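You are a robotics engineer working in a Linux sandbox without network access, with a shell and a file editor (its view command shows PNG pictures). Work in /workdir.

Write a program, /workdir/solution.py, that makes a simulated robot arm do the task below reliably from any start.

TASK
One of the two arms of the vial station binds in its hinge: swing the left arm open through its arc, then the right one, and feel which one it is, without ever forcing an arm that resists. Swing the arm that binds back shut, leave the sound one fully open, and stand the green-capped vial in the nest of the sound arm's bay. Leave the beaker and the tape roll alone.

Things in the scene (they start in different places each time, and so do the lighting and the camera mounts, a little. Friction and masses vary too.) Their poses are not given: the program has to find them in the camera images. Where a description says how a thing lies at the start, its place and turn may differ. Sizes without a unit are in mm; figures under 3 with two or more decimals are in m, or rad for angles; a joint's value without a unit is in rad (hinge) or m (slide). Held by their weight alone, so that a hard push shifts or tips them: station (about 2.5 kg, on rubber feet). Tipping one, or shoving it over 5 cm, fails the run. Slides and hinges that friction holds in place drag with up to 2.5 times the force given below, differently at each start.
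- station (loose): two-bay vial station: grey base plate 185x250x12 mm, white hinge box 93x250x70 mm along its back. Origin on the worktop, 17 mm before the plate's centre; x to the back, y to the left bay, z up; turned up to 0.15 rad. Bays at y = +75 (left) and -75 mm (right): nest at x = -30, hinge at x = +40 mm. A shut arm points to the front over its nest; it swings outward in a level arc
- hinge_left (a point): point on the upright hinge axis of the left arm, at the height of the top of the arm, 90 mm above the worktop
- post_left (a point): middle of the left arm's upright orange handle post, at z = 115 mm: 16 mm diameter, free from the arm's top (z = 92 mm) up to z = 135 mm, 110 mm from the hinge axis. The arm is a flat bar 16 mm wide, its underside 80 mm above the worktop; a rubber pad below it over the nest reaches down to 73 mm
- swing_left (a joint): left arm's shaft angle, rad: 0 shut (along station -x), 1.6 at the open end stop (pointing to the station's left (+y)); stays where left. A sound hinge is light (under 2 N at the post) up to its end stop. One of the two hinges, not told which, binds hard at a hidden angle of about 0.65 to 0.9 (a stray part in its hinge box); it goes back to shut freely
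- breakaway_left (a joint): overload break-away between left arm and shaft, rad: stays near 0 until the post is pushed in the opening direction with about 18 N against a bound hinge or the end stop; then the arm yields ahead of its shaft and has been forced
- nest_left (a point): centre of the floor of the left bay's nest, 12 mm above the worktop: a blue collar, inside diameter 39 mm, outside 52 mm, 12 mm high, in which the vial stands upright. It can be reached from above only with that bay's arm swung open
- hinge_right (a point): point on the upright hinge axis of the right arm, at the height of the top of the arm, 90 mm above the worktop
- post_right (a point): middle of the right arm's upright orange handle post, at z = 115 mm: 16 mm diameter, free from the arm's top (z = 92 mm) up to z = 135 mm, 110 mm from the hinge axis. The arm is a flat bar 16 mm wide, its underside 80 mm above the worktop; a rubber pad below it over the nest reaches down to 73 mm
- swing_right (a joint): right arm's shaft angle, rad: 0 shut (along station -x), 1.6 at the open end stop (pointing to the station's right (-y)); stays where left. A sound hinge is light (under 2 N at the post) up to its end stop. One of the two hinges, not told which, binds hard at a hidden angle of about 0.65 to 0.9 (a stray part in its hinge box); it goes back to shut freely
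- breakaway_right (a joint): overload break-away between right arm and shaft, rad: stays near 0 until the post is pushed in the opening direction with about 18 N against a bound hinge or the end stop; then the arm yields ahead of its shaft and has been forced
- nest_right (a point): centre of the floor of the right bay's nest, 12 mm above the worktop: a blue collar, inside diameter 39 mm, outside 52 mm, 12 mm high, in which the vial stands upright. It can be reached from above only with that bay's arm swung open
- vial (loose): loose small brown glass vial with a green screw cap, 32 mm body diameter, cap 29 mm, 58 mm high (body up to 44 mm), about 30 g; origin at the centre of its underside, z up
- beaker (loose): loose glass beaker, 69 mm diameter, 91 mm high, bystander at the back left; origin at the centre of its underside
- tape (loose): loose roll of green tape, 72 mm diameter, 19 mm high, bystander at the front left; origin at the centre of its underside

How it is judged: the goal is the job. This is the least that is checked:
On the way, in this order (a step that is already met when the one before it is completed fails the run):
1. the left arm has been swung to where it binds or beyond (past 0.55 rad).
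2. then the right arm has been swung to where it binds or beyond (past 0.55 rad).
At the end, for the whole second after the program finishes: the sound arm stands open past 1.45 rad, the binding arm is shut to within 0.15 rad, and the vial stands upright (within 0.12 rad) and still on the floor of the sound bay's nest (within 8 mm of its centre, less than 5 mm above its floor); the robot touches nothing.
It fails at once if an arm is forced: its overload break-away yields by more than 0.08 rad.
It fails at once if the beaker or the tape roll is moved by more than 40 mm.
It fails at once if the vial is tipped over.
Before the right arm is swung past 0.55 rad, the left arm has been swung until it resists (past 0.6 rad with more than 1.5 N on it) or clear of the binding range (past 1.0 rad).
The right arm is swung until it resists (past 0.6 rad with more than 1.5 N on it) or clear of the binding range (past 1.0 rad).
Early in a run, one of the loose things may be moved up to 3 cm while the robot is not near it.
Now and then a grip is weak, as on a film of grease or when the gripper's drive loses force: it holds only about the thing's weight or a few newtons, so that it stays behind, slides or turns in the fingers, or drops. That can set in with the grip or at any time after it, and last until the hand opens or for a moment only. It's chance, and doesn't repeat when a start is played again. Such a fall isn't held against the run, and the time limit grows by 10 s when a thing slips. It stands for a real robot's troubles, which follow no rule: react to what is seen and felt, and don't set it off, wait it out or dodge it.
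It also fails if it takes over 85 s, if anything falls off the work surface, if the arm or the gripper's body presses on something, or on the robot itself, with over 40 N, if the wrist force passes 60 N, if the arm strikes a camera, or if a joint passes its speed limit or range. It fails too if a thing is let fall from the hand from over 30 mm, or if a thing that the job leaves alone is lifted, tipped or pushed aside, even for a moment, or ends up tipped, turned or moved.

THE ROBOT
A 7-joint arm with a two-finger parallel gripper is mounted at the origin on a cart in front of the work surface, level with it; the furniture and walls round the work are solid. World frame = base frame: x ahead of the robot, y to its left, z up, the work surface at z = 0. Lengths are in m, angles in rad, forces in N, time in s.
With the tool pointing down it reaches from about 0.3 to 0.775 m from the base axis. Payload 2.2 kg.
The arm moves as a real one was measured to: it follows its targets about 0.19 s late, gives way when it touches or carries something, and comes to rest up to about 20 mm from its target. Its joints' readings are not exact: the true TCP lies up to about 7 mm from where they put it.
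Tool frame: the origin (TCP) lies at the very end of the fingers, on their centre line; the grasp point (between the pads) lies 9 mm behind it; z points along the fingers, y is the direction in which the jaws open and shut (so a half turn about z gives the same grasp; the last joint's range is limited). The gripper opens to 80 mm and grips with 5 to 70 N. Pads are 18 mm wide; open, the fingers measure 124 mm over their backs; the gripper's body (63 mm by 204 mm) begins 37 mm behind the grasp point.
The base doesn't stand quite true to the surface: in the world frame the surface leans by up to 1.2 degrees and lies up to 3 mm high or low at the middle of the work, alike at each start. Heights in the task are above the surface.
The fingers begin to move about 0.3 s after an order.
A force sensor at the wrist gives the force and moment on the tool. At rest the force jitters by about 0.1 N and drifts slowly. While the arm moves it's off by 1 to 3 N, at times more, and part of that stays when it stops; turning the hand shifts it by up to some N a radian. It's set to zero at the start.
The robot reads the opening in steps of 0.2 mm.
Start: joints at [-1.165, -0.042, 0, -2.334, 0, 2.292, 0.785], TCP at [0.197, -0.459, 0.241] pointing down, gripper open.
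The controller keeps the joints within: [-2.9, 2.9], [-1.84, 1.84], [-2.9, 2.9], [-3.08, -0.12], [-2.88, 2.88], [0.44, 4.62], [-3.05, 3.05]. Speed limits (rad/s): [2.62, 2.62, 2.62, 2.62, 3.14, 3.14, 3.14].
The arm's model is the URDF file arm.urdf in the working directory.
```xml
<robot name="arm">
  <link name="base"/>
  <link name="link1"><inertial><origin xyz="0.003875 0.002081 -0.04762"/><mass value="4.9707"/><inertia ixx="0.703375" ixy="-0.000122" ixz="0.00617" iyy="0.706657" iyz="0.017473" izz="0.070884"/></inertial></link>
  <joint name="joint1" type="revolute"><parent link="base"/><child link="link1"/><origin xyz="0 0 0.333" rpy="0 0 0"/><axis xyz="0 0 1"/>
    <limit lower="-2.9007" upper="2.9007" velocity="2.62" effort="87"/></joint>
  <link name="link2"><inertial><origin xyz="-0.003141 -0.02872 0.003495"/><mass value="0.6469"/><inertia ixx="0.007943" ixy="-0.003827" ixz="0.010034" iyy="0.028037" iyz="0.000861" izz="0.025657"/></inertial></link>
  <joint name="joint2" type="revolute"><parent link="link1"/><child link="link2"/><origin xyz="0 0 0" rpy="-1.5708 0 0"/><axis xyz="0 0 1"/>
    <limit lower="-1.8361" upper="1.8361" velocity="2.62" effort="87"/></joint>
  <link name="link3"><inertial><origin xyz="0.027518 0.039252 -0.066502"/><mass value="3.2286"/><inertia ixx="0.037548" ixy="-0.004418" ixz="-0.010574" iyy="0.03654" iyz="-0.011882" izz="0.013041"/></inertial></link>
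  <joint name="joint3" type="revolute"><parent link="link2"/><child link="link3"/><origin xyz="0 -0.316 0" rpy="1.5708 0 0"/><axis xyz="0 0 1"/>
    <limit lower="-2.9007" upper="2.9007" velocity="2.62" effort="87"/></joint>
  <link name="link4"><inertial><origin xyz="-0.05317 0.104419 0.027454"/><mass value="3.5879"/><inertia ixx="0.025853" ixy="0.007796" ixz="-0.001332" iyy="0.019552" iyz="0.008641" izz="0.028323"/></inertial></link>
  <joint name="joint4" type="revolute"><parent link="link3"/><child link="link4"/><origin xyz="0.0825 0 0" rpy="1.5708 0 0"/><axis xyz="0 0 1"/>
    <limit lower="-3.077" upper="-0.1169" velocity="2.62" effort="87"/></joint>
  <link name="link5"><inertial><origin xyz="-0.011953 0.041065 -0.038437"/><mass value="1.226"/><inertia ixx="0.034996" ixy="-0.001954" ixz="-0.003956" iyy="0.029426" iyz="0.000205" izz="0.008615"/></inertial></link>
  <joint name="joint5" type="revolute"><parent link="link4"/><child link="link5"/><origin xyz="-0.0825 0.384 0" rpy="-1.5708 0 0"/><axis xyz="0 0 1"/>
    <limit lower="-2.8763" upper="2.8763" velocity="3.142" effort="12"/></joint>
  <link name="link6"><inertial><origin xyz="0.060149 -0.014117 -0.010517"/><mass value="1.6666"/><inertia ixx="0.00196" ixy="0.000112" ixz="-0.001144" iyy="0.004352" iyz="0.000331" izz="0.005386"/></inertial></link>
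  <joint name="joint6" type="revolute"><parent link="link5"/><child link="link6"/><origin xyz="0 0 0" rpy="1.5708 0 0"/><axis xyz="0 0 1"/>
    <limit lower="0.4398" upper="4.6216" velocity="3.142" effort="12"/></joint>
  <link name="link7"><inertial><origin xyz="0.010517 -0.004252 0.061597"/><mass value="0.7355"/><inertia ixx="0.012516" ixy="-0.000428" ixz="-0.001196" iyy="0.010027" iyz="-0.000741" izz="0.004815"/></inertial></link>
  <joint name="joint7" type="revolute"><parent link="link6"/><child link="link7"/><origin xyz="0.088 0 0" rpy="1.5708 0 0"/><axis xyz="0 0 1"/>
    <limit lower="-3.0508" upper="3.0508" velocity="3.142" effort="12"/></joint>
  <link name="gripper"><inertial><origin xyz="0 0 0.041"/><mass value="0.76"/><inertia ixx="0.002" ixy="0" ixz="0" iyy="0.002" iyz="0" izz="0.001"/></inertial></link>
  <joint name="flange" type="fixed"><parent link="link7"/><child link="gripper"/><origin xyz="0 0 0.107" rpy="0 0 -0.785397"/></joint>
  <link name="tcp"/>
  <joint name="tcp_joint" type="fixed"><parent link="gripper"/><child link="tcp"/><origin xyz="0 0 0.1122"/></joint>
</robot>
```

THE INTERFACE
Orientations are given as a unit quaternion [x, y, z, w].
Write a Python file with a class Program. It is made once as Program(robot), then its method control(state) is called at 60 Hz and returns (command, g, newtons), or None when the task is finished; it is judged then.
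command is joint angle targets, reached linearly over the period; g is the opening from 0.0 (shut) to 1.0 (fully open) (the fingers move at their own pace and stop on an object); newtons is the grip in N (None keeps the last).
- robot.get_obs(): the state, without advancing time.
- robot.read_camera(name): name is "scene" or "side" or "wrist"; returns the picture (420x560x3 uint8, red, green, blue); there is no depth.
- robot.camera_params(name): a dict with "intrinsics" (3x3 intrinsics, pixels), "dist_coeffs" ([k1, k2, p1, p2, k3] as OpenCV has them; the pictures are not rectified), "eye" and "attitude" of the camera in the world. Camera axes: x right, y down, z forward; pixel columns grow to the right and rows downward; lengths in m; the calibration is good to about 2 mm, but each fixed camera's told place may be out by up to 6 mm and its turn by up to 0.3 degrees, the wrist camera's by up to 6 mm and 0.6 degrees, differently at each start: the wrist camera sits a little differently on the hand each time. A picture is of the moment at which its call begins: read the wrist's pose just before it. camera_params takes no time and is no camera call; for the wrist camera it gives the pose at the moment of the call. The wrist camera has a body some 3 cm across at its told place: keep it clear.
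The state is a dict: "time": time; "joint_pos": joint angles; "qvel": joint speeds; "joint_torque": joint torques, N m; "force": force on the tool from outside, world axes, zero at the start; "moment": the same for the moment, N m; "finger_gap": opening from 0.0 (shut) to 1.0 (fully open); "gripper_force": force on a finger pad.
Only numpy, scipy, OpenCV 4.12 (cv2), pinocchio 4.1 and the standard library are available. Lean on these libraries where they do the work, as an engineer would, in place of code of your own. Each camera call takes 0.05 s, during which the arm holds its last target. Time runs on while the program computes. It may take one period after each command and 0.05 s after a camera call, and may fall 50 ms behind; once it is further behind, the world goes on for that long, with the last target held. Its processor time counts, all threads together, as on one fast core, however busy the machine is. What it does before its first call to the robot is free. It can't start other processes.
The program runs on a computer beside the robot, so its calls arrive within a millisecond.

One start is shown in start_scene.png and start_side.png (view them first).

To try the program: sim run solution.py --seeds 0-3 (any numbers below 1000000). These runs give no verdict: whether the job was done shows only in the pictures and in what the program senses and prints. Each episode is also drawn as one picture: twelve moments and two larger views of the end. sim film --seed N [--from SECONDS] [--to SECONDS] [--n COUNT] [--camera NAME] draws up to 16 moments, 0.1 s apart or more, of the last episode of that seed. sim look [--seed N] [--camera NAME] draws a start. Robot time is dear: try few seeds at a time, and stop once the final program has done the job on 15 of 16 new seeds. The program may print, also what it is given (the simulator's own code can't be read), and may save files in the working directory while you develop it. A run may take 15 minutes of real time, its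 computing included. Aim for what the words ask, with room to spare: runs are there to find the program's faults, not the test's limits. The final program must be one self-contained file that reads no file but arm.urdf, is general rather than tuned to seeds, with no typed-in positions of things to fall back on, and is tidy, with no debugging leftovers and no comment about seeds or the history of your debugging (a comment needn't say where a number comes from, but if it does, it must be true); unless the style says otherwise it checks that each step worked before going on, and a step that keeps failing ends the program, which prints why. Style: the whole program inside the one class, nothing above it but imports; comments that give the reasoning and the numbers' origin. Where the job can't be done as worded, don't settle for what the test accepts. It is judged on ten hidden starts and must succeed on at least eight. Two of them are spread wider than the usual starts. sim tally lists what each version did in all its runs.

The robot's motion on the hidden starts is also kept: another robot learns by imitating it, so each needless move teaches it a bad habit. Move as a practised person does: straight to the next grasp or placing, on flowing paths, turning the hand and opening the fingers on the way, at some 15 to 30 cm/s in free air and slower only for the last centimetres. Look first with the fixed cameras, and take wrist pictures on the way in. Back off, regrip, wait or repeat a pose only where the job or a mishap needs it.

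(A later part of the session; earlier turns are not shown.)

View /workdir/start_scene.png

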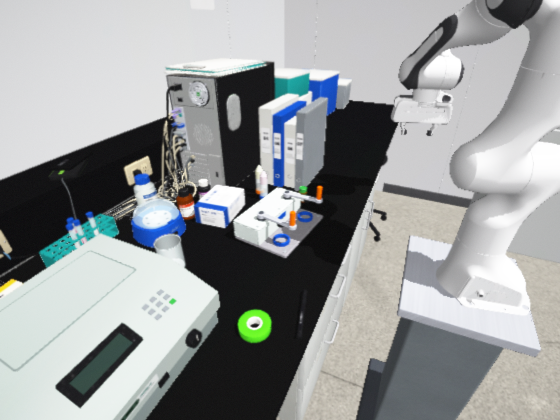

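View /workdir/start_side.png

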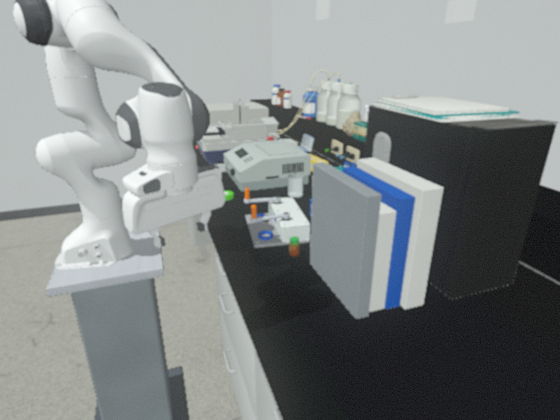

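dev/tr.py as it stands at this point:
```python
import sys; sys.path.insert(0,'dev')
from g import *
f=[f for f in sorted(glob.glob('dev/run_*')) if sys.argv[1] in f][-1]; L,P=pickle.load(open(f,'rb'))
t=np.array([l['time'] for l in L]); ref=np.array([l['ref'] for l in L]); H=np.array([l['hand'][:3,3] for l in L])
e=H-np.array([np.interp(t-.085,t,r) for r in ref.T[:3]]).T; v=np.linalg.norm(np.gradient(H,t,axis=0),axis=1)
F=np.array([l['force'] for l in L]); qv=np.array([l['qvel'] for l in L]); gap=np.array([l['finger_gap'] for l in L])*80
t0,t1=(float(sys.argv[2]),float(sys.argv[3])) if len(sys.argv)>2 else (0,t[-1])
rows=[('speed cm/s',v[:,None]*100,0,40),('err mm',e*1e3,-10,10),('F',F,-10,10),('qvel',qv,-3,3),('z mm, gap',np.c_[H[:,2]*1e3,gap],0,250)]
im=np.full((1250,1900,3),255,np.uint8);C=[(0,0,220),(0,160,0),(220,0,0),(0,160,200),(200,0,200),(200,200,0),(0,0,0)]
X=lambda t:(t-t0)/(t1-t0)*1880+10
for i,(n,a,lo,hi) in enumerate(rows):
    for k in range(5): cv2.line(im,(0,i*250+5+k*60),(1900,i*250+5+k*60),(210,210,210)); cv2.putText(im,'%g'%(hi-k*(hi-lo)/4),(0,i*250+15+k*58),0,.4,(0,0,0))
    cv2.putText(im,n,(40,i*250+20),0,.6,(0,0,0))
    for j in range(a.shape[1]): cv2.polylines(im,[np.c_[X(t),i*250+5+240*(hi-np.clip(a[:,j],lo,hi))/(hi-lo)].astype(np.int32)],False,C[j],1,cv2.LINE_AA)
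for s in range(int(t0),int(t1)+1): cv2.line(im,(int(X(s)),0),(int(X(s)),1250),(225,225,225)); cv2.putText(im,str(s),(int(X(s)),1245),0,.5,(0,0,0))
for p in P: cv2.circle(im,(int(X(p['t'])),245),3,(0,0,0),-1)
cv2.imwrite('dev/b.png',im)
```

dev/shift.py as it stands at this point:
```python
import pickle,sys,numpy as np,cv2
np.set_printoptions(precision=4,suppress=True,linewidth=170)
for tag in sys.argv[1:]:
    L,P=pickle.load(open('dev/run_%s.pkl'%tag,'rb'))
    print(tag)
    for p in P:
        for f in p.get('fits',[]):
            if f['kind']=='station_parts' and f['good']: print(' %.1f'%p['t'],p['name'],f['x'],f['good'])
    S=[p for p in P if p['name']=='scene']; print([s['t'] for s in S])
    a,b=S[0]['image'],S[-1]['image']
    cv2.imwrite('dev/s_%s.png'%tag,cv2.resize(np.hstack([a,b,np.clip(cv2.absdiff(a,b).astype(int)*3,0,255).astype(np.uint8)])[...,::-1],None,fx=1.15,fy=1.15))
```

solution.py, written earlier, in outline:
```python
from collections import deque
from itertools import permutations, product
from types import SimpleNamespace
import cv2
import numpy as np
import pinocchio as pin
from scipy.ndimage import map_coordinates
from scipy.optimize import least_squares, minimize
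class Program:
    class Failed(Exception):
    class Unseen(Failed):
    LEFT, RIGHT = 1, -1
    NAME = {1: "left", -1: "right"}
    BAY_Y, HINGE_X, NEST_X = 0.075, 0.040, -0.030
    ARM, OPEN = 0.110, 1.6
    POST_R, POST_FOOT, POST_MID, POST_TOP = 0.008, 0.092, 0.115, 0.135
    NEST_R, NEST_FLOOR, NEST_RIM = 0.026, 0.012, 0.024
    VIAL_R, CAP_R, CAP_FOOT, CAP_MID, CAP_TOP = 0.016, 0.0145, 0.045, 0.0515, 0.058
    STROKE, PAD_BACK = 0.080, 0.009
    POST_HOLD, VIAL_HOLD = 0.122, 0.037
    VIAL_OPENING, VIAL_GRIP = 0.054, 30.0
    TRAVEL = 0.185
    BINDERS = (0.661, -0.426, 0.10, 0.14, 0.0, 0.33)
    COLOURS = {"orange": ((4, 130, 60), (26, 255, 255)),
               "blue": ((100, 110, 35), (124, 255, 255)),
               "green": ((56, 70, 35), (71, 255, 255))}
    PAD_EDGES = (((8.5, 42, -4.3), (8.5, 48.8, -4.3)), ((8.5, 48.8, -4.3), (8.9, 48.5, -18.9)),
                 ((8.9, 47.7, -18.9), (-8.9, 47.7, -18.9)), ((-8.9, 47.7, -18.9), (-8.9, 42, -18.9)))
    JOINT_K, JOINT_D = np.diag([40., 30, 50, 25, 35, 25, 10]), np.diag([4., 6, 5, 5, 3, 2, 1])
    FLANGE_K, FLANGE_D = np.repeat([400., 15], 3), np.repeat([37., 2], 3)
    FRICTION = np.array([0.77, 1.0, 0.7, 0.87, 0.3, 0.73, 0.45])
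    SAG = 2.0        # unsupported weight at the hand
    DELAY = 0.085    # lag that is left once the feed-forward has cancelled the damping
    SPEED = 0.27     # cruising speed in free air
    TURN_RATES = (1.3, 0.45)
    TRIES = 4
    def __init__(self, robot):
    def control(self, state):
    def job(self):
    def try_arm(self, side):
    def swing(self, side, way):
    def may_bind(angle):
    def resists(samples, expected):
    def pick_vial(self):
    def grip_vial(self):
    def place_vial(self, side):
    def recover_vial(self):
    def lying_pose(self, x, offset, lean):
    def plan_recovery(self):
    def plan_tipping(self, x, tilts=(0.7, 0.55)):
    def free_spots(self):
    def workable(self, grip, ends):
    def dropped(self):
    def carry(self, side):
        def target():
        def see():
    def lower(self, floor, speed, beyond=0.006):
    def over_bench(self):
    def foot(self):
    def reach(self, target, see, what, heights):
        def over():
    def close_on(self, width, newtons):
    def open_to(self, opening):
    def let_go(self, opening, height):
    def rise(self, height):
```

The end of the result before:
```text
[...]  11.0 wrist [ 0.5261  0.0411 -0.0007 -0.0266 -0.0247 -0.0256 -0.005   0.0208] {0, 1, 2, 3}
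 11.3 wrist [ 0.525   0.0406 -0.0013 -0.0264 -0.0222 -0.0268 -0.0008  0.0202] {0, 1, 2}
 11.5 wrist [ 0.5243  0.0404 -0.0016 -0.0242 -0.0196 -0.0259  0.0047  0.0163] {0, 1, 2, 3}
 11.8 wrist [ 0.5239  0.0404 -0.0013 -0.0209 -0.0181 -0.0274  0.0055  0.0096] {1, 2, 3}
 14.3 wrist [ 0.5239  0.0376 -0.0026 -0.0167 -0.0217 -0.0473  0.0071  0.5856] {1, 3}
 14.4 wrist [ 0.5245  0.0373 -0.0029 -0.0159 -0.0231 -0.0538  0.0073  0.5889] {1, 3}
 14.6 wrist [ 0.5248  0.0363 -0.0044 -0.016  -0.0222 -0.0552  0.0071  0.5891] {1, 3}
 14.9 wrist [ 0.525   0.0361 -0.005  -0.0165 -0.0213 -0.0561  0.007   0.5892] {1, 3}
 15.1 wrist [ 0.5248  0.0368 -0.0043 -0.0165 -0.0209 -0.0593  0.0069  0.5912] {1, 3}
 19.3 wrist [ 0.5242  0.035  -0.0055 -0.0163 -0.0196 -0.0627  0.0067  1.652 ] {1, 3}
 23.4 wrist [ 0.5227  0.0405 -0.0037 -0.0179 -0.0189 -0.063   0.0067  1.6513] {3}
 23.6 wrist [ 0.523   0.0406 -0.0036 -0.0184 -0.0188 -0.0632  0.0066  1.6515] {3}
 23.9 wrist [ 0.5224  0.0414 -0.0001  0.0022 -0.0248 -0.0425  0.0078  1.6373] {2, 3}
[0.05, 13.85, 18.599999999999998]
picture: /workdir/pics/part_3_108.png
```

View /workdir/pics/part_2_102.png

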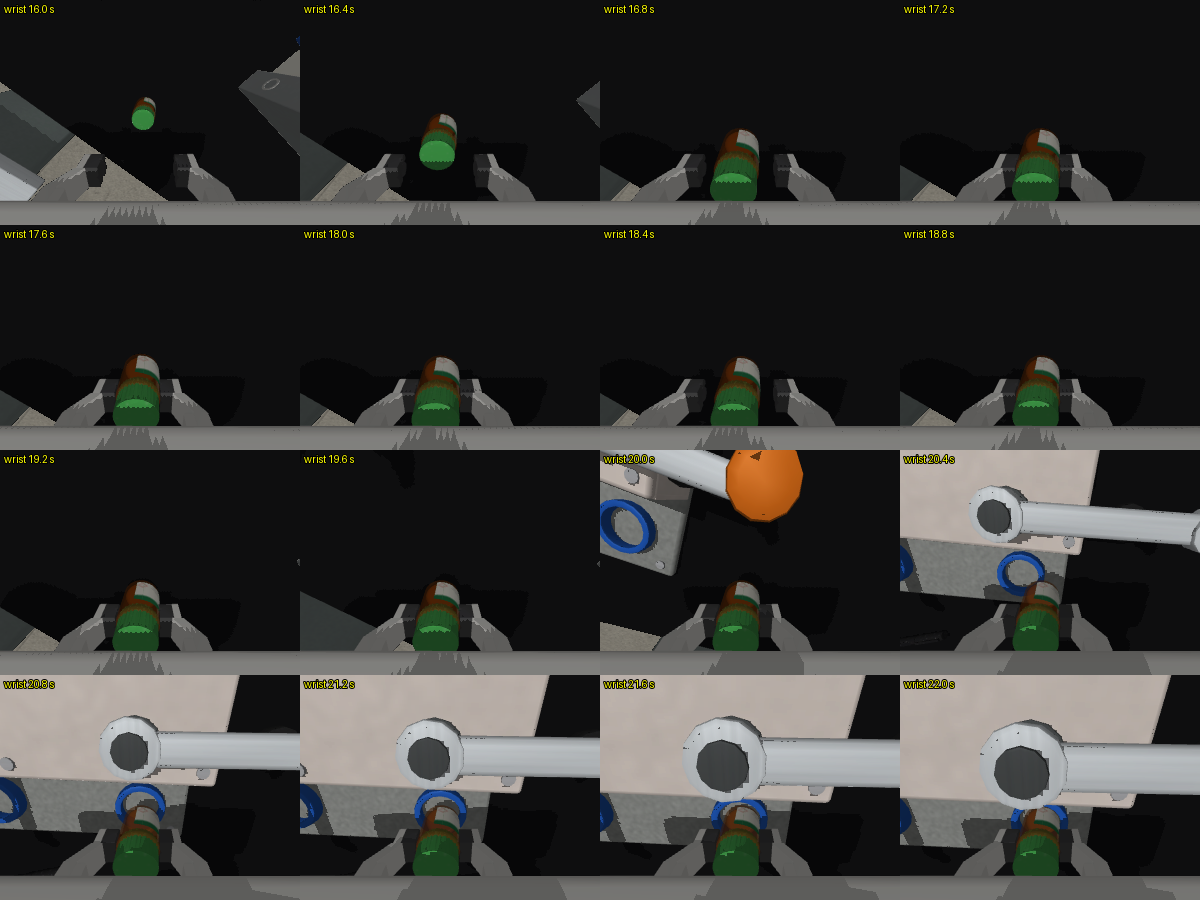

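```bash
cd /workdir && cat > dev/shift2.py <<'EOF'
import pickle,sys,numpy as np,cv2
L,P=pickle.load(open('dev/run_%s.pkl'%sys.argv[1],'rb'))
rows=[]
for name in ('scene','side'):
    S=[p for p in P if p['name']==name]
    a,b=S[0]['image'],S[-1]['image']
    import solution
    v=type('V',(),S[0]); c=solution.Program.project(v,np.array([[0.52,0.15,0.03]]))[0].astype(int)
    w,h=(110,75)
    crop=lambda im: cv2.resize(im[max(c[1]-h,0):c[1]+h,max(c[0]-w,0):c[0]+w],(640,436),interpolation=cv2.INTER_CUBIC)
    rows.append(np.hstack([crop(a),crop(b),crop(np.clip(cv2.absdiff(a,b).astype(int)*3,0,255).astype(np.uint8))]))
cv2.imwrite('dev/a.png',np.vstack(rows)[...,::-1])
EOF
PYTHONPATH=. python3 dev/shift2.py 1799220814003783
```

View /workdir/dev/a.png

```text
Traceback (most recent call last):
  File "/workdir/dev/shift2.py", line 1, in <module>
    import pickle,sys,numpy as np,cv2
ModuleNotFoundError: No module named 'cv2'
```

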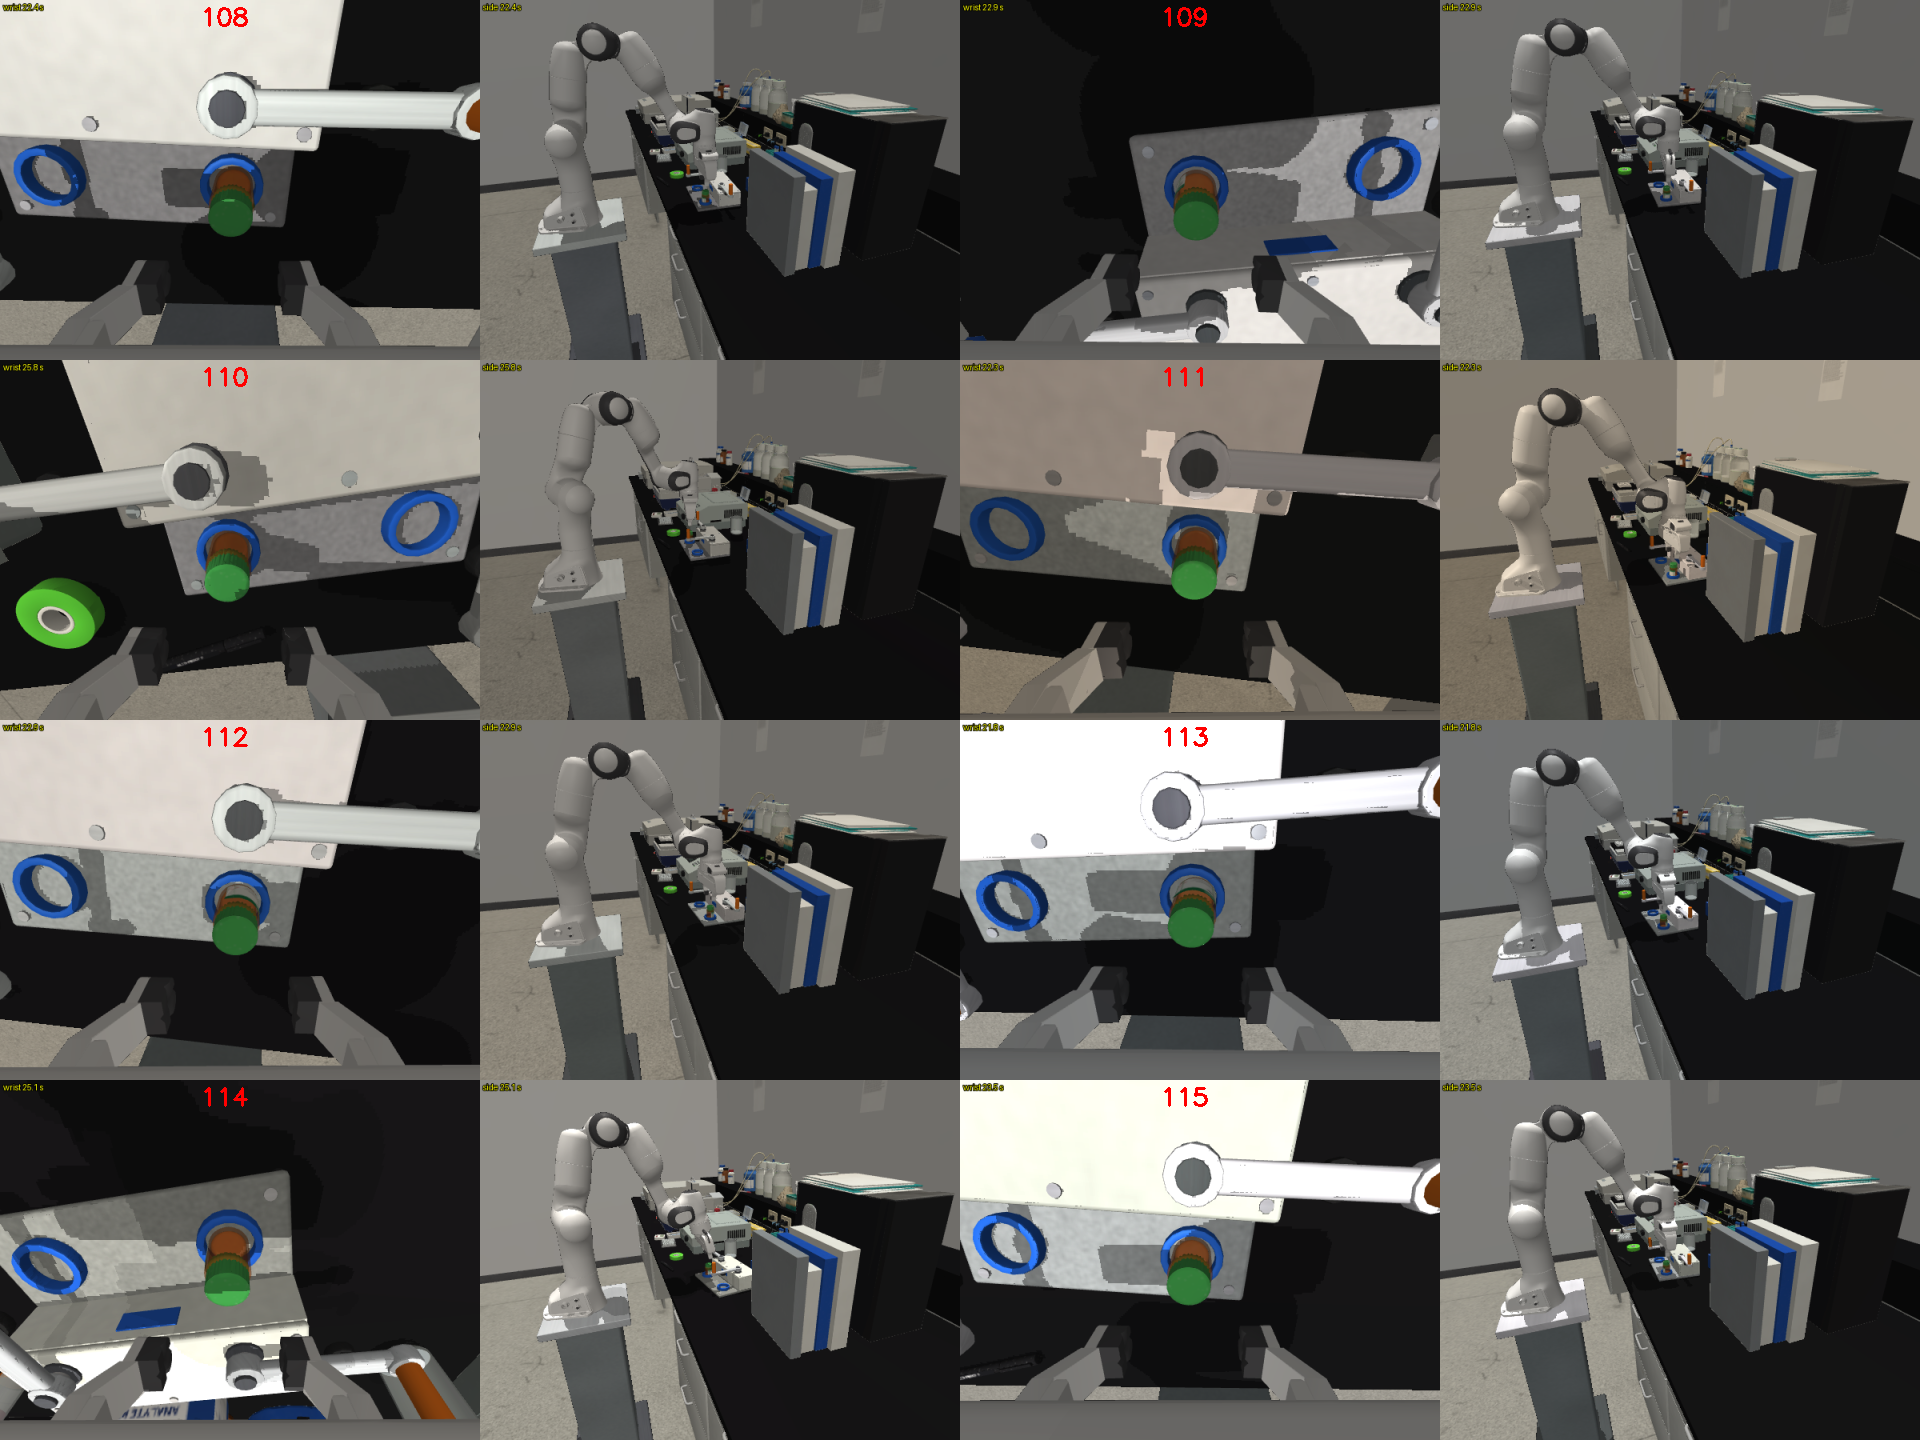

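```bash
cd /workdir && sed -i 's/^rows=\[\]/rows=[]; sys.path.append("\/workdir")/' dev/shift2.py && python3 dev/shift2.py 1799220814003783 && echo ok
```

View /workdir/dev/a.png

```text
ok
```

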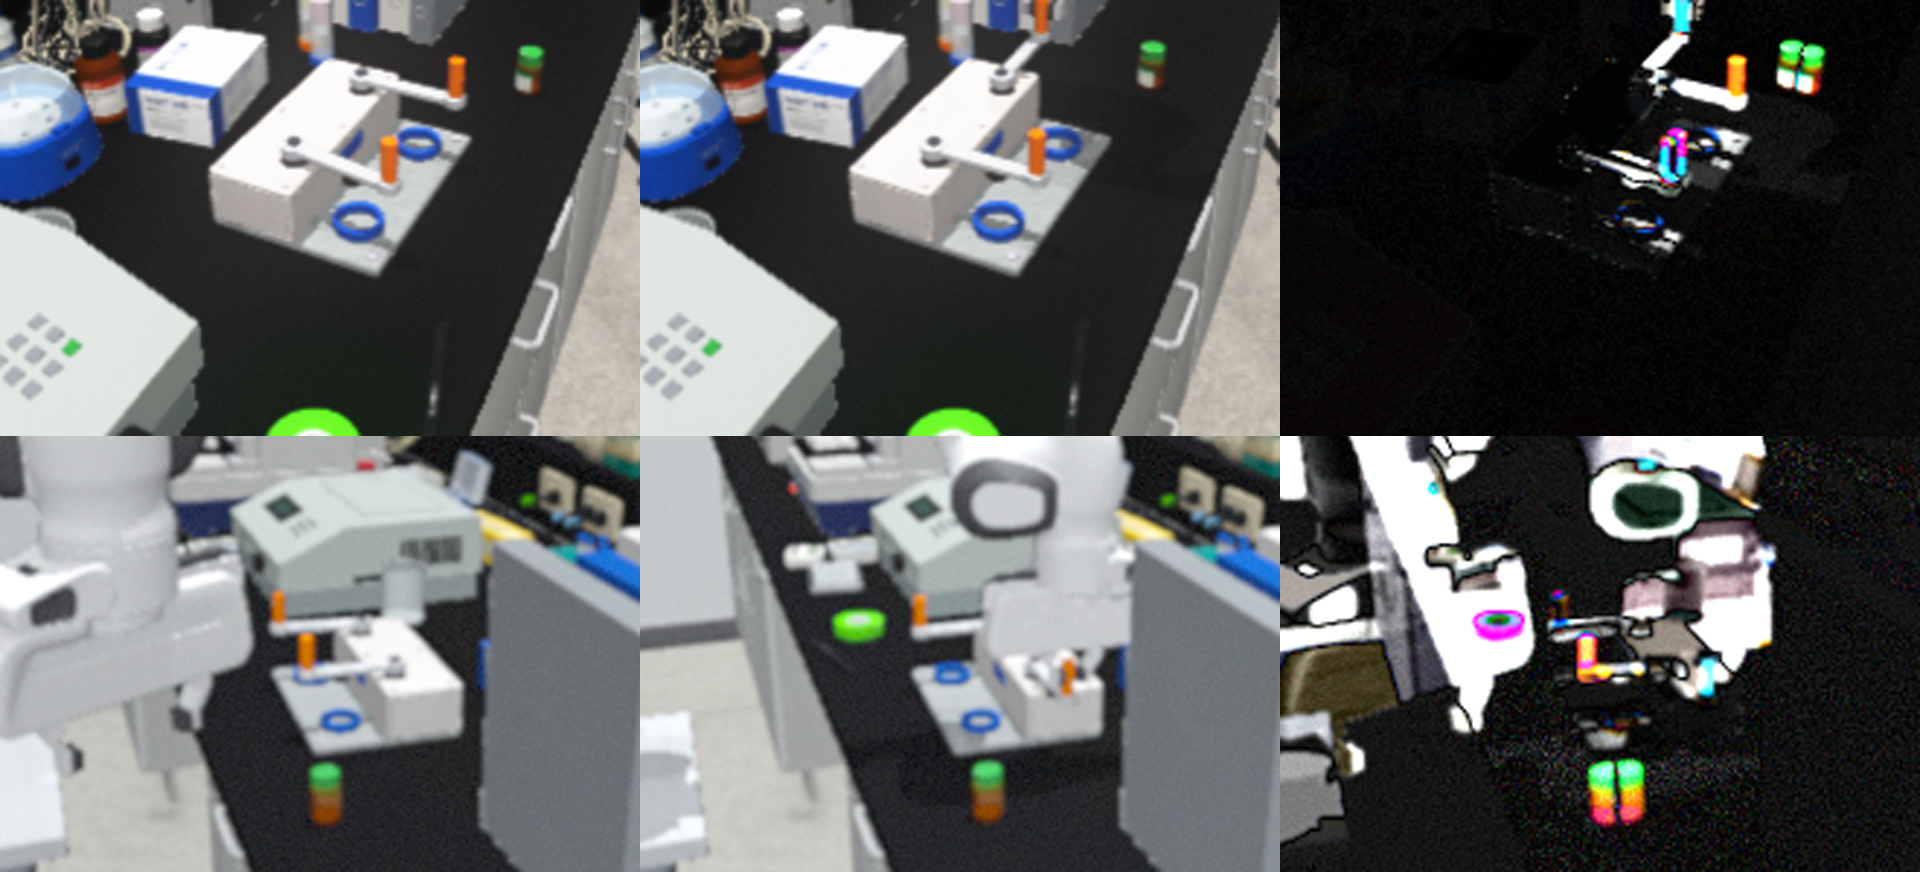

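```bash
cd /workdir && for s in 6; do sim film --seed $s --from 0 --to 27.9 --n 2 --camera scene; sim film --seed $s --from 18.2 --to 19.7 --n 16 --camera scene; done; python3 -c "
import cv2,glob
for f in sorted(glob.glob('pics/part_*')): print(f,cv2.imread(f).shape)"; python3 dev/tr.py 1799220814003783 16 20
```

View /workdir/dev/b.png

```text
picture: /workdir/pics/part_4_6.png
picture: /workdir/pics/part_5_6.png
pics/part_0_3.png (900, 1200, 3)
pics/part_1_104.png (900, 1200, 3)
pics/part_2_102.png (900, 1200, 3)
pics/part_3_108.png (450, 1200, 3)
pics/part_4_6.png (450, 1200, 3)
pics/part_5_6.png (900, 1200, 3)
```

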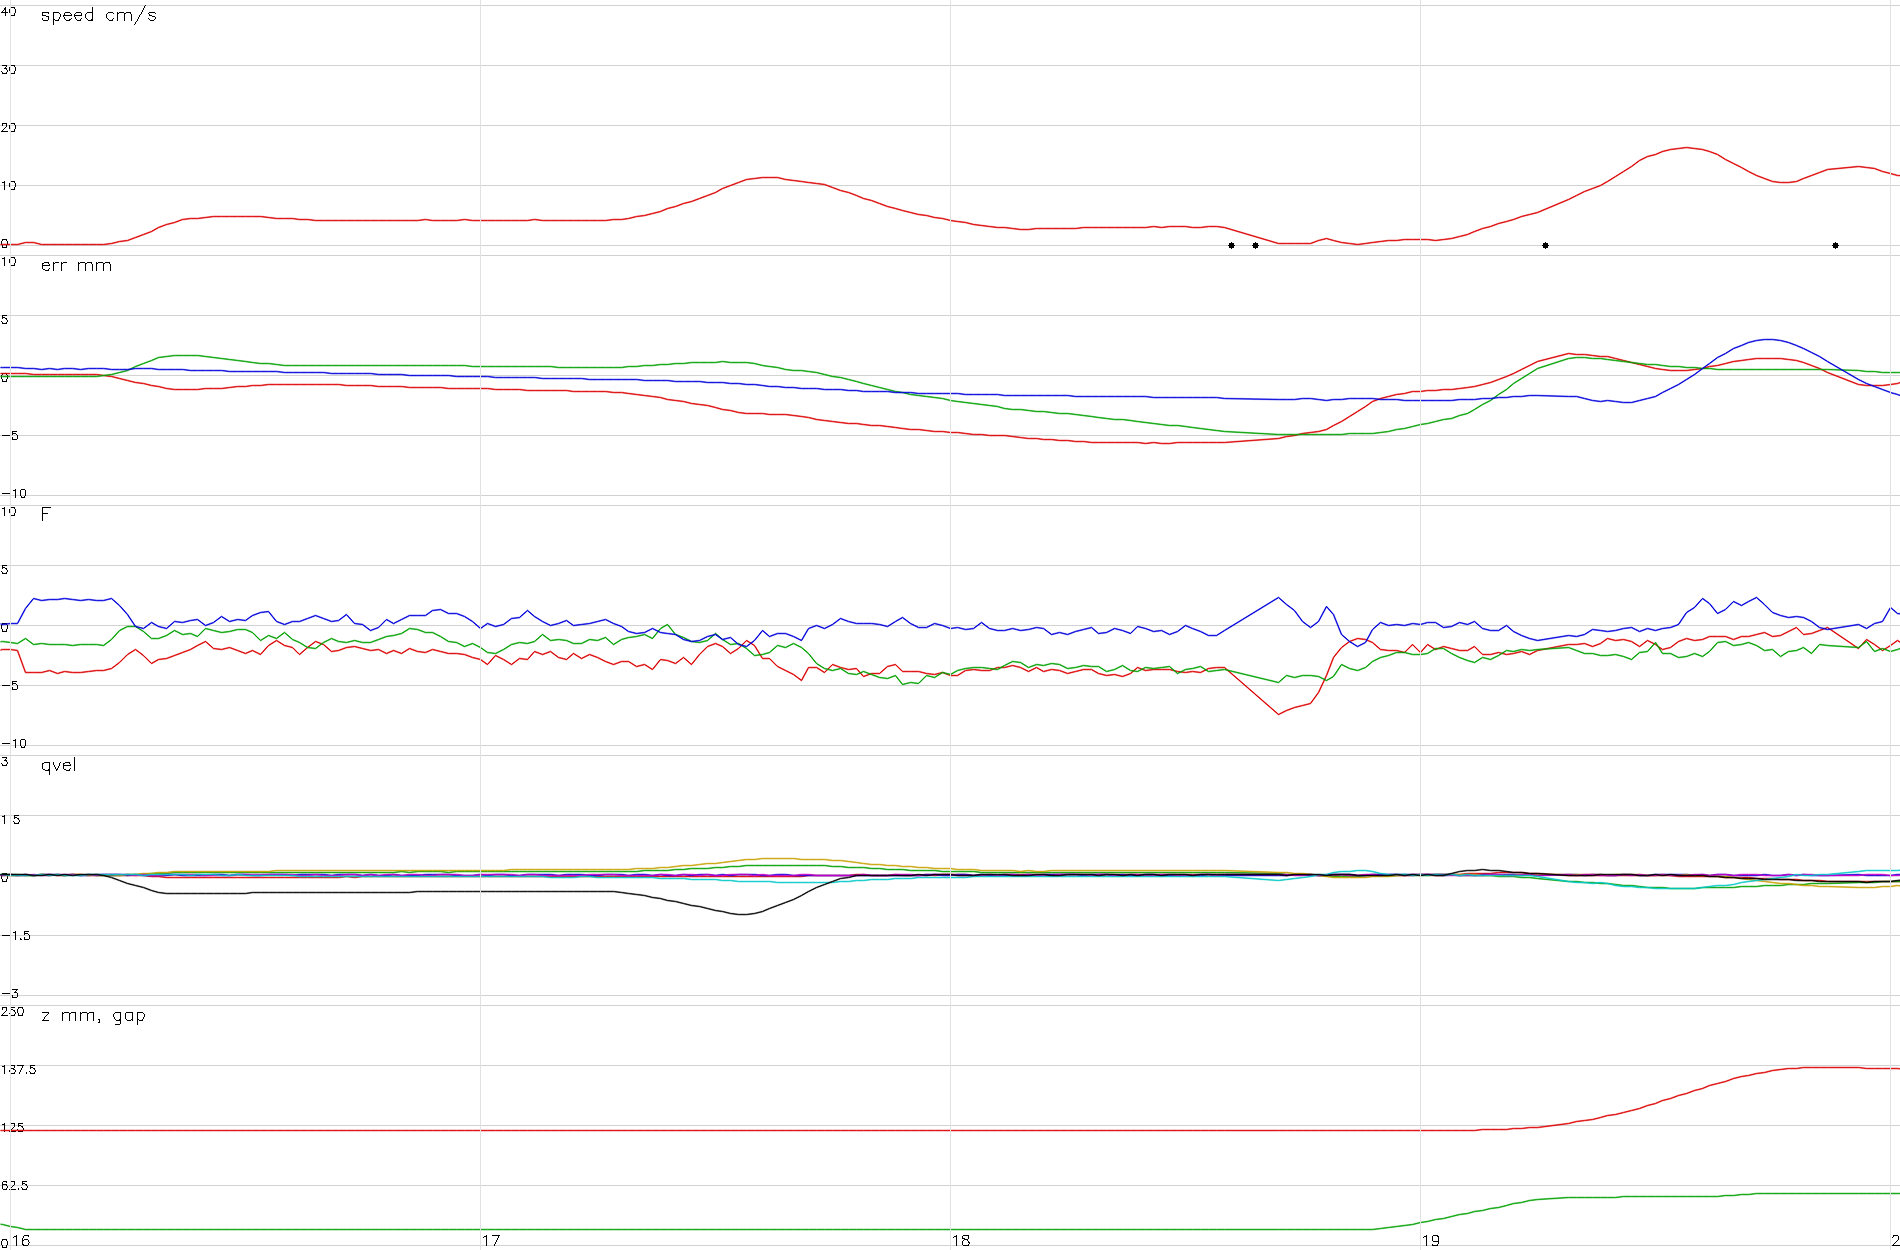

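```bash
cd /workdir && sim film --seed 6 --from 0 --to 27.9 --n 2 --camera side; python3 -c "
import cv2,glob,numpy as np,os
last=sorted(glob.glob('pics/part_*'),key=os.path.getmtime)[-1]
R=[]
for f in ['pics/part_4_6.png','pics/part_3_108.png',last]:
    im=cv2.imread(f); a,b=im[:,:600],im[:,600:]
    R.append(np.hstack([a,b,np.clip(cv2.absdiff(a,b).astype(int)*5,0,255).astype(np.uint8)]))
cv2.imwrite('dev/a.png',np.vstack(R))"
```

View /workdir/dev/a.png

```text
picture: /workdir/pics/part_6_6.png
```

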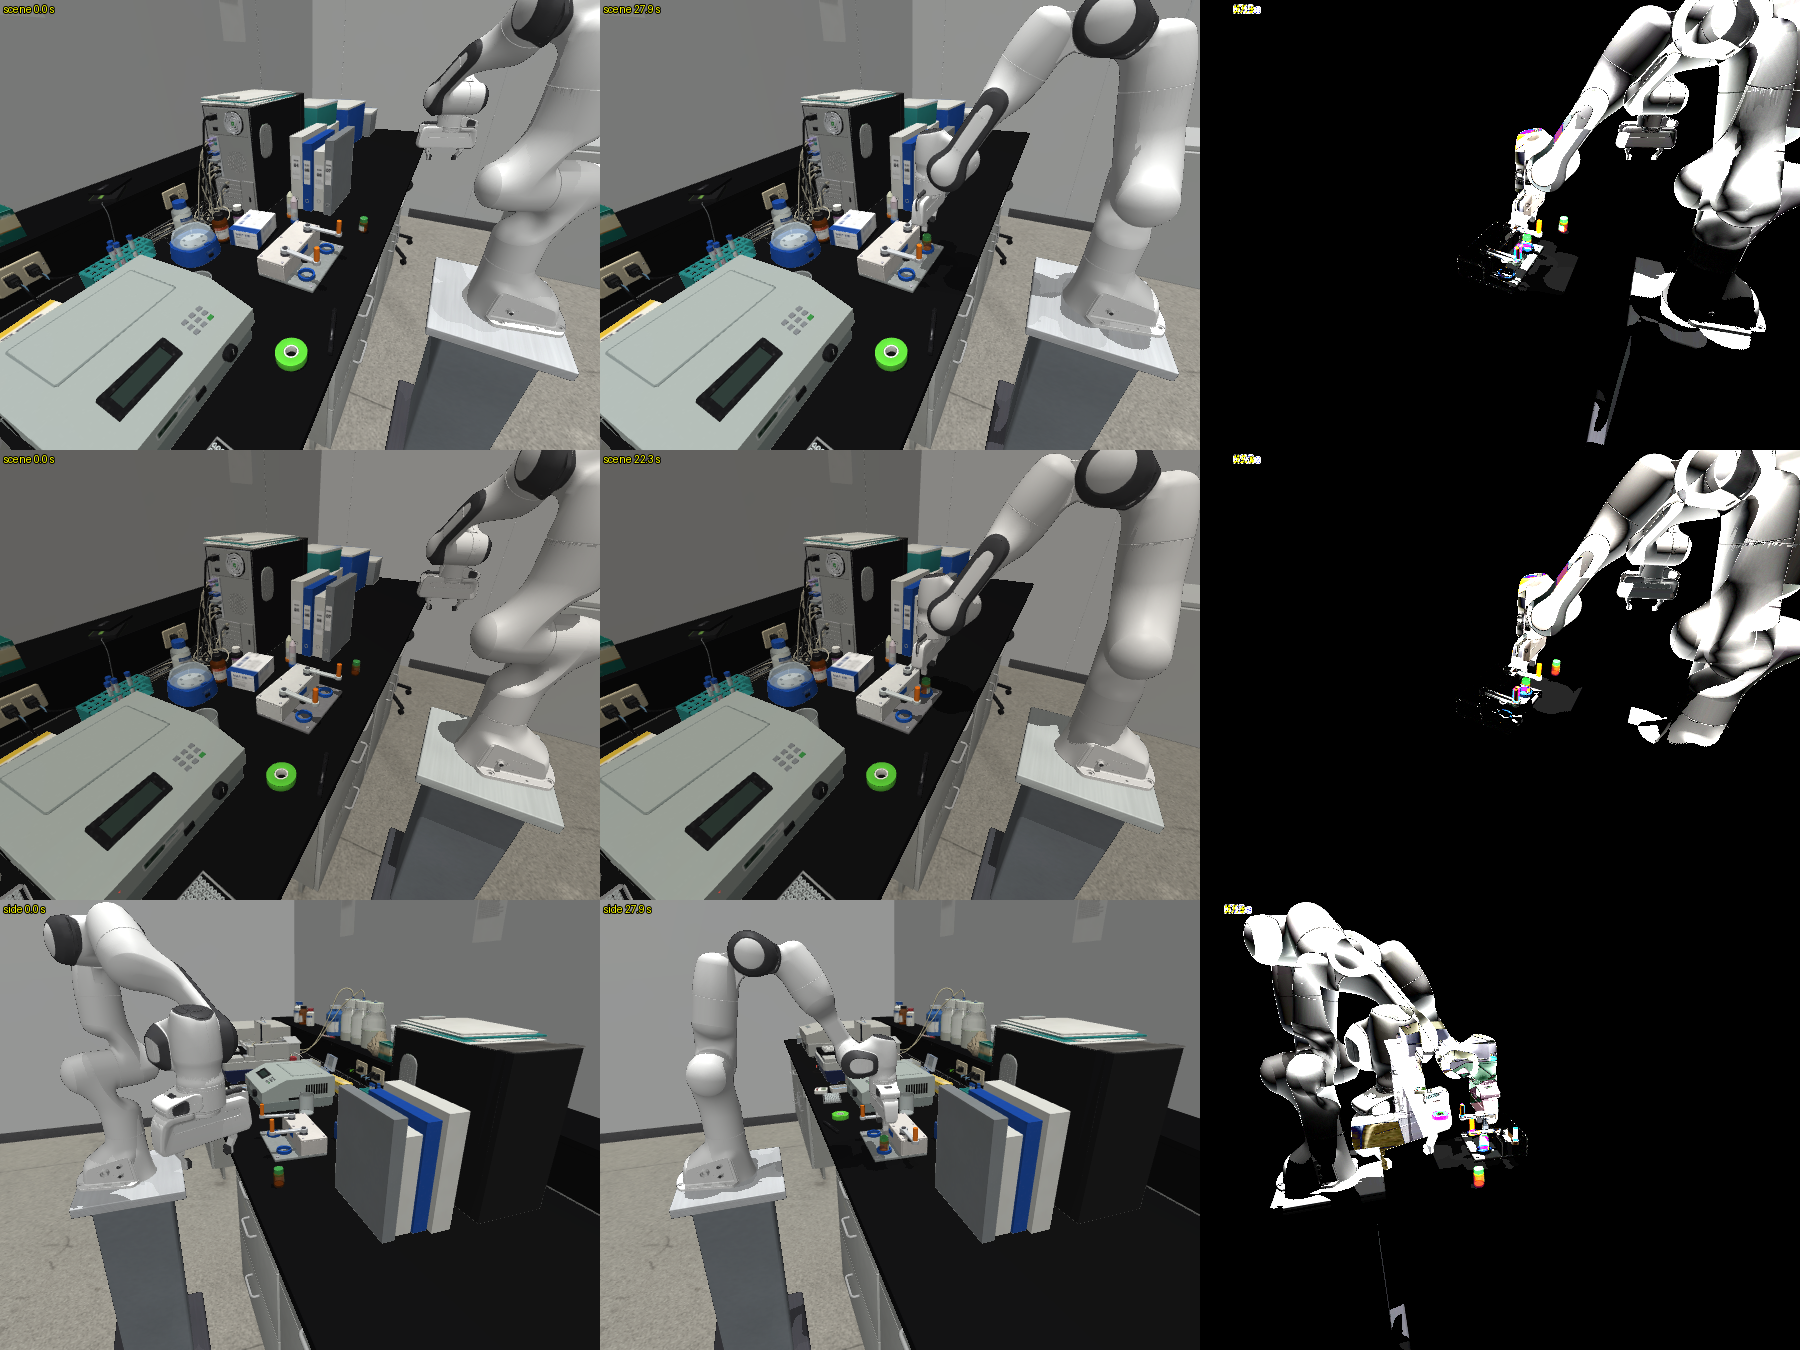

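```bash
cd /workdir && cat > dev/still.py <<'EOF'
import subprocess,cv2,numpy as np
T={100:23.7,101:22.6,102:24.6,103:23.8,104:26.5,105:23.9,106:25.2,107:24.8,108:22.3,109:22.8,110:25.8,111:22.3,112:22.9,113:21.8,114:25.1,115:23.5}
W=[]
for s,t in T.items():
    f=subprocess.run(f'sim film --seed {s} --from 0 --to {t} --n 2 --camera scene'.split(),capture_output=True,text=True).stdout.split()[-1]
    im=cv2.imread(f); a,b=im[:,:600],im[:,600:]
    d=cv2.absdiff(a,b).max(2)>25
    o=(a*0.8).astype(np.uint8); o[d]=(255,0,255)
    w=cv2.resize(o[205:395,150:390],None,fx=2,fy=2,interpolation=cv2.INTER_NEAREST); cv2.putText(w,str(s),(5,370),0,.8,(0,0,255),2); W.append(w)
cv2.imwrite('dev/a.png',np.vstack([np.hstack(W[i:i+4]) for i in range(0,16,4)]))
EOF
python3 dev/still.py
```

View /workdir/dev/a.png

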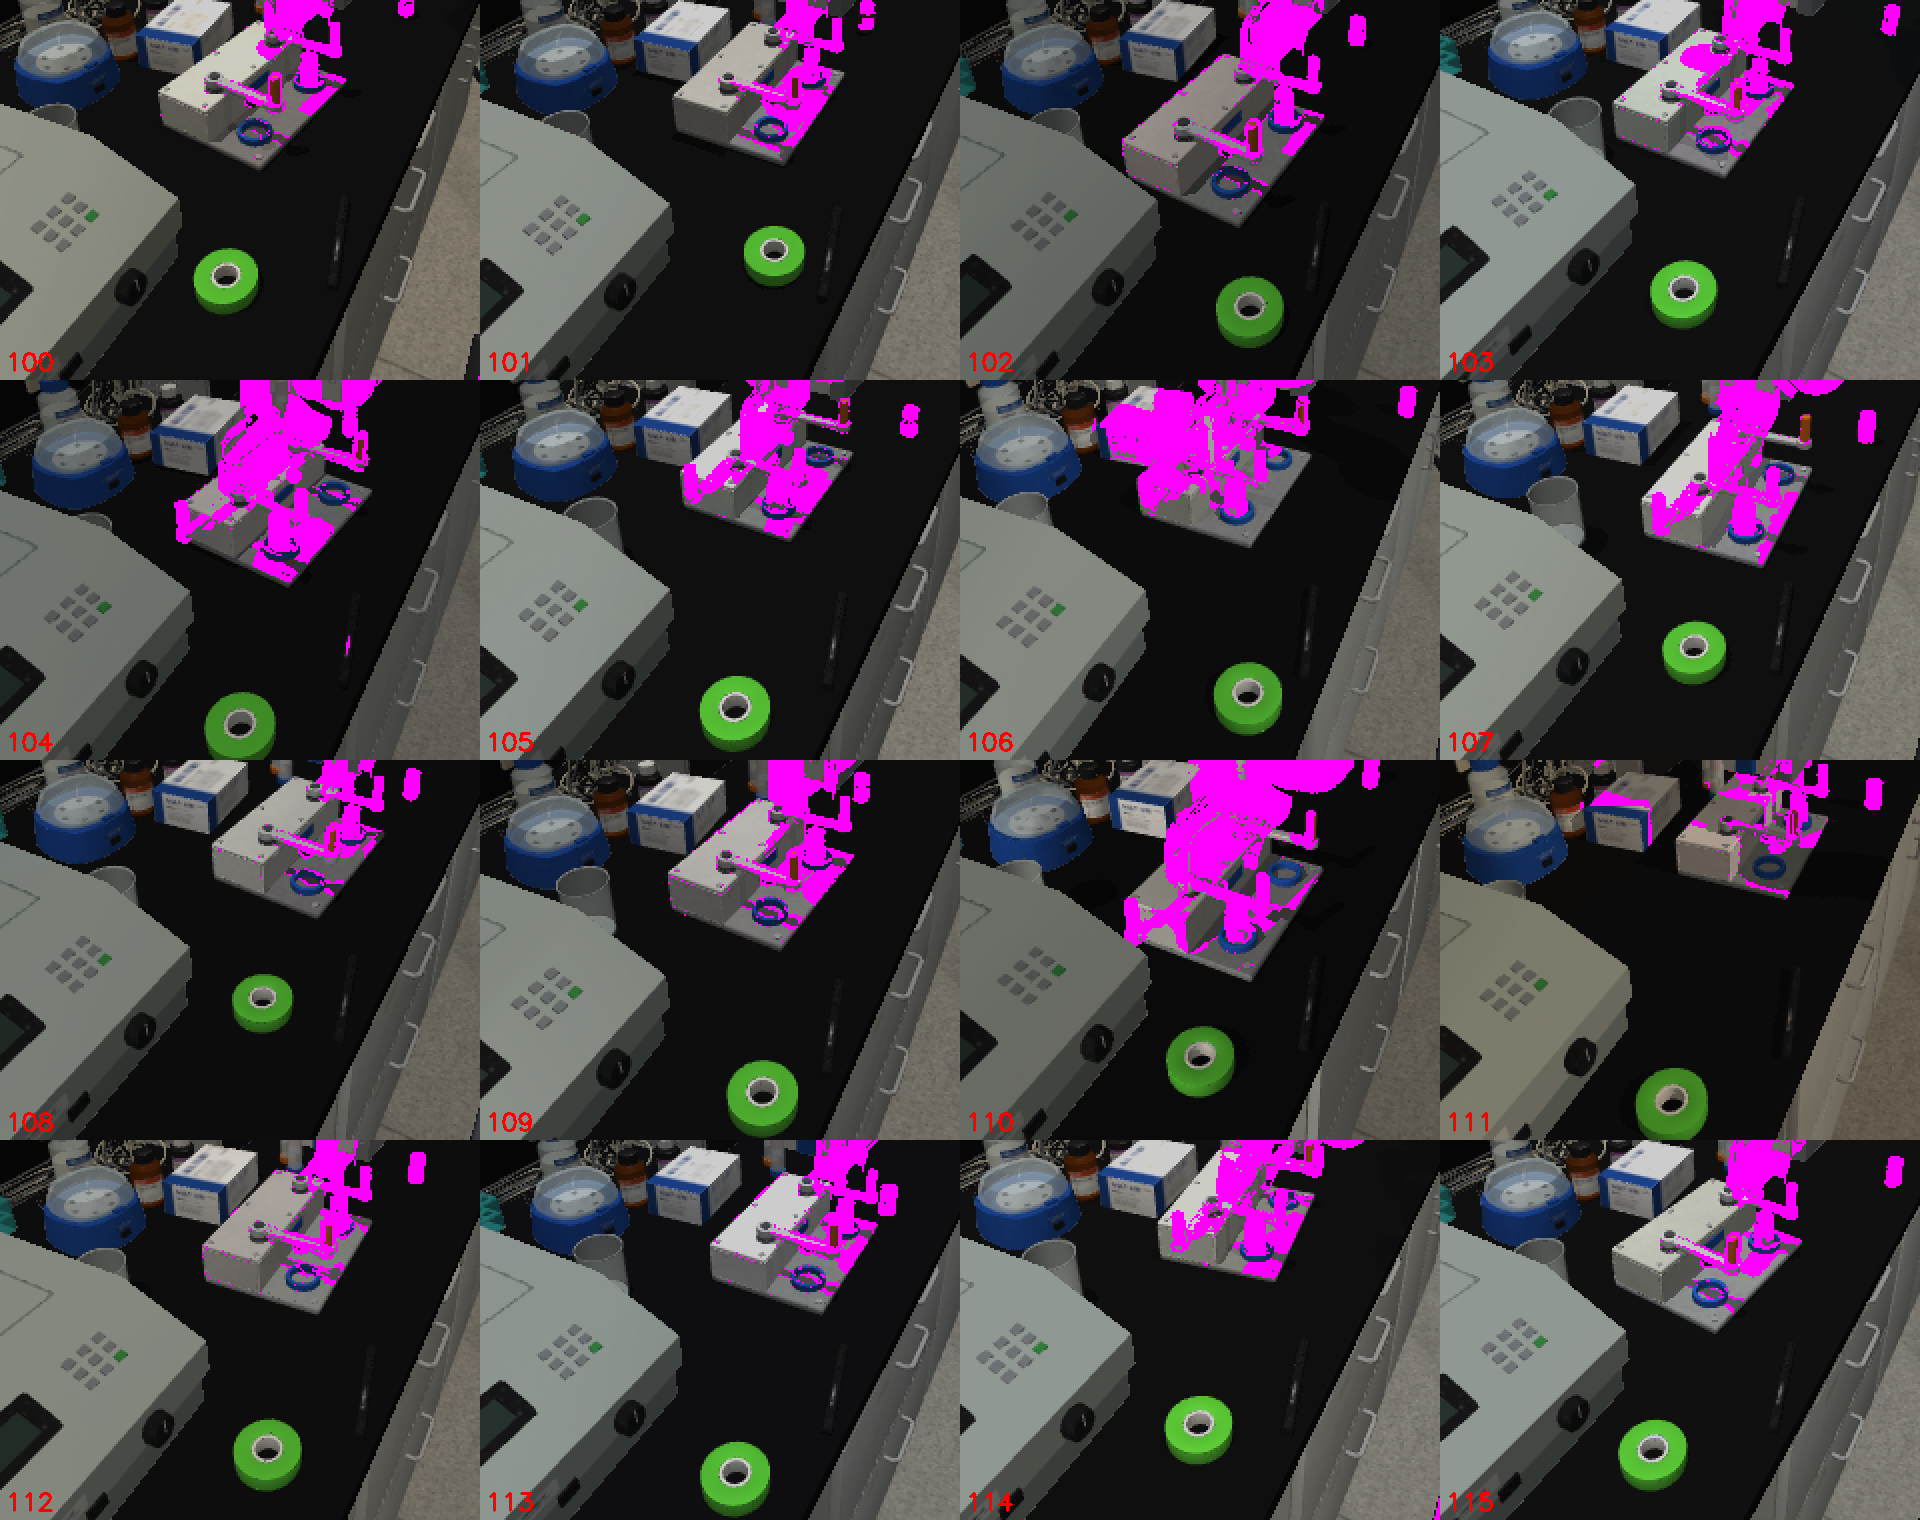

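```bash
cd /workdir && for t in 1799220724339937 1799220814003783 1799220928411247; do python3 dev/shift.py $t | sed -n '1,7p'; done; md5sum solution.py; wc -l solution.py; grep -n -i "seed\|debug\|todo" solution.py
```

```text
1799220724339937
 0.1 side [ 0.5     0.1544  0.0002  0.0001  0.0004 -0.1278  0.0653  0.0619] {0, 1, 2, 3}
 2.4 wrist [ 0.5078  0.1555 -0.0021  0.0091 -0.0222 -0.1163  0.0653  0.0366] {1, 2, 3}
 2.7 wrist [ 0.5081  0.1551 -0.0018  0.0062 -0.0223 -0.1145  0.0653  0.0442] {1, 2, 3}
 2.9 wrist [ 0.5085  0.1546 -0.0014  0.0048 -0.0213 -0.116   0.0903  0.0503] {0, 1, 2, 3}
 3.2 wrist [ 0.5089  0.1537 -0.0013  0.0014 -0.0217 -0.1177  0.0902  0.0571] {0, 1, 2, 3}
 3.5 wrist [ 0.5094  0.1542 -0.0009 -0.0032 -0.0193 -0.1165  0.082   0.0643] {0, 1, 2, 3}
1799220814003783
 0.1 side [ 0.5237  0.0459  0.0019 -0.0021  0.0006 -0.0351  0.1245  0.0034] {0, 1, 2, 3}
 2.0 wrist [ 0.5248  0.0425 -0.0022  0.0055 -0.0162 -0.0281  0.1245 -0.032 ] {1, 2, 3}
 2.3 wrist [ 0.5255  0.0423 -0.0022  0.0018 -0.0203 -0.0274  0.1245 -0.0218] {1, 2, 3}
 2.5 wrist [ 0.526   0.0417 -0.0007 -0.     -0.0203 -0.0295  0.1509 -0.0137] {0, 1, 2, 3}
 2.8 wrist [ 0.5265  0.0413 -0.0001 -0.0041 -0.0196 -0.0314  0.1467 -0.0064] {0, 1, 3}
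 3.1 wrist [ 0.5265  0.0417 -0.0003 -0.0084 -0.0186 -0.0308  0.1421 -0.004 ] {0, 2, 3}
1799220928411247
 0.1 side [ 0.5623  0.1392 -0.0003 -0.0003  0.0016 -0.0651  0.0533  0.0506] {0, 1, 2, 3}
 2.4 wrist [ 0.5763  0.1319 -0.0047 -0.0057 -0.0158 -0.0878  0.0533  0.0196] {1, 3}
 2.6 wrist [ 0.5755  0.1321 -0.0031  0.0006 -0.0197 -0.0687  0.0533  0.0174] {1, 2, 3}
 2.9 wrist [ 0.5759  0.1307 -0.0021 -0.0009 -0.0195 -0.0718  0.066   0.0239] {0, 1, 2, 3}
 3.2 wrist [ 0.5767  0.1299 -0.0012 -0.0049 -0.0194 -0.0733  0.0621  0.0314] {0, 1, 2, 3}
 3.4 wrist [ 0.5768  0.1301 -0.0005 -0.0103 -0.0166 -0.0725  0.0534  0.0381] {0, 1, 2, 3}
8943520e96c44cca466122be1c9b9c41  solution.py
1083 solution.py
```

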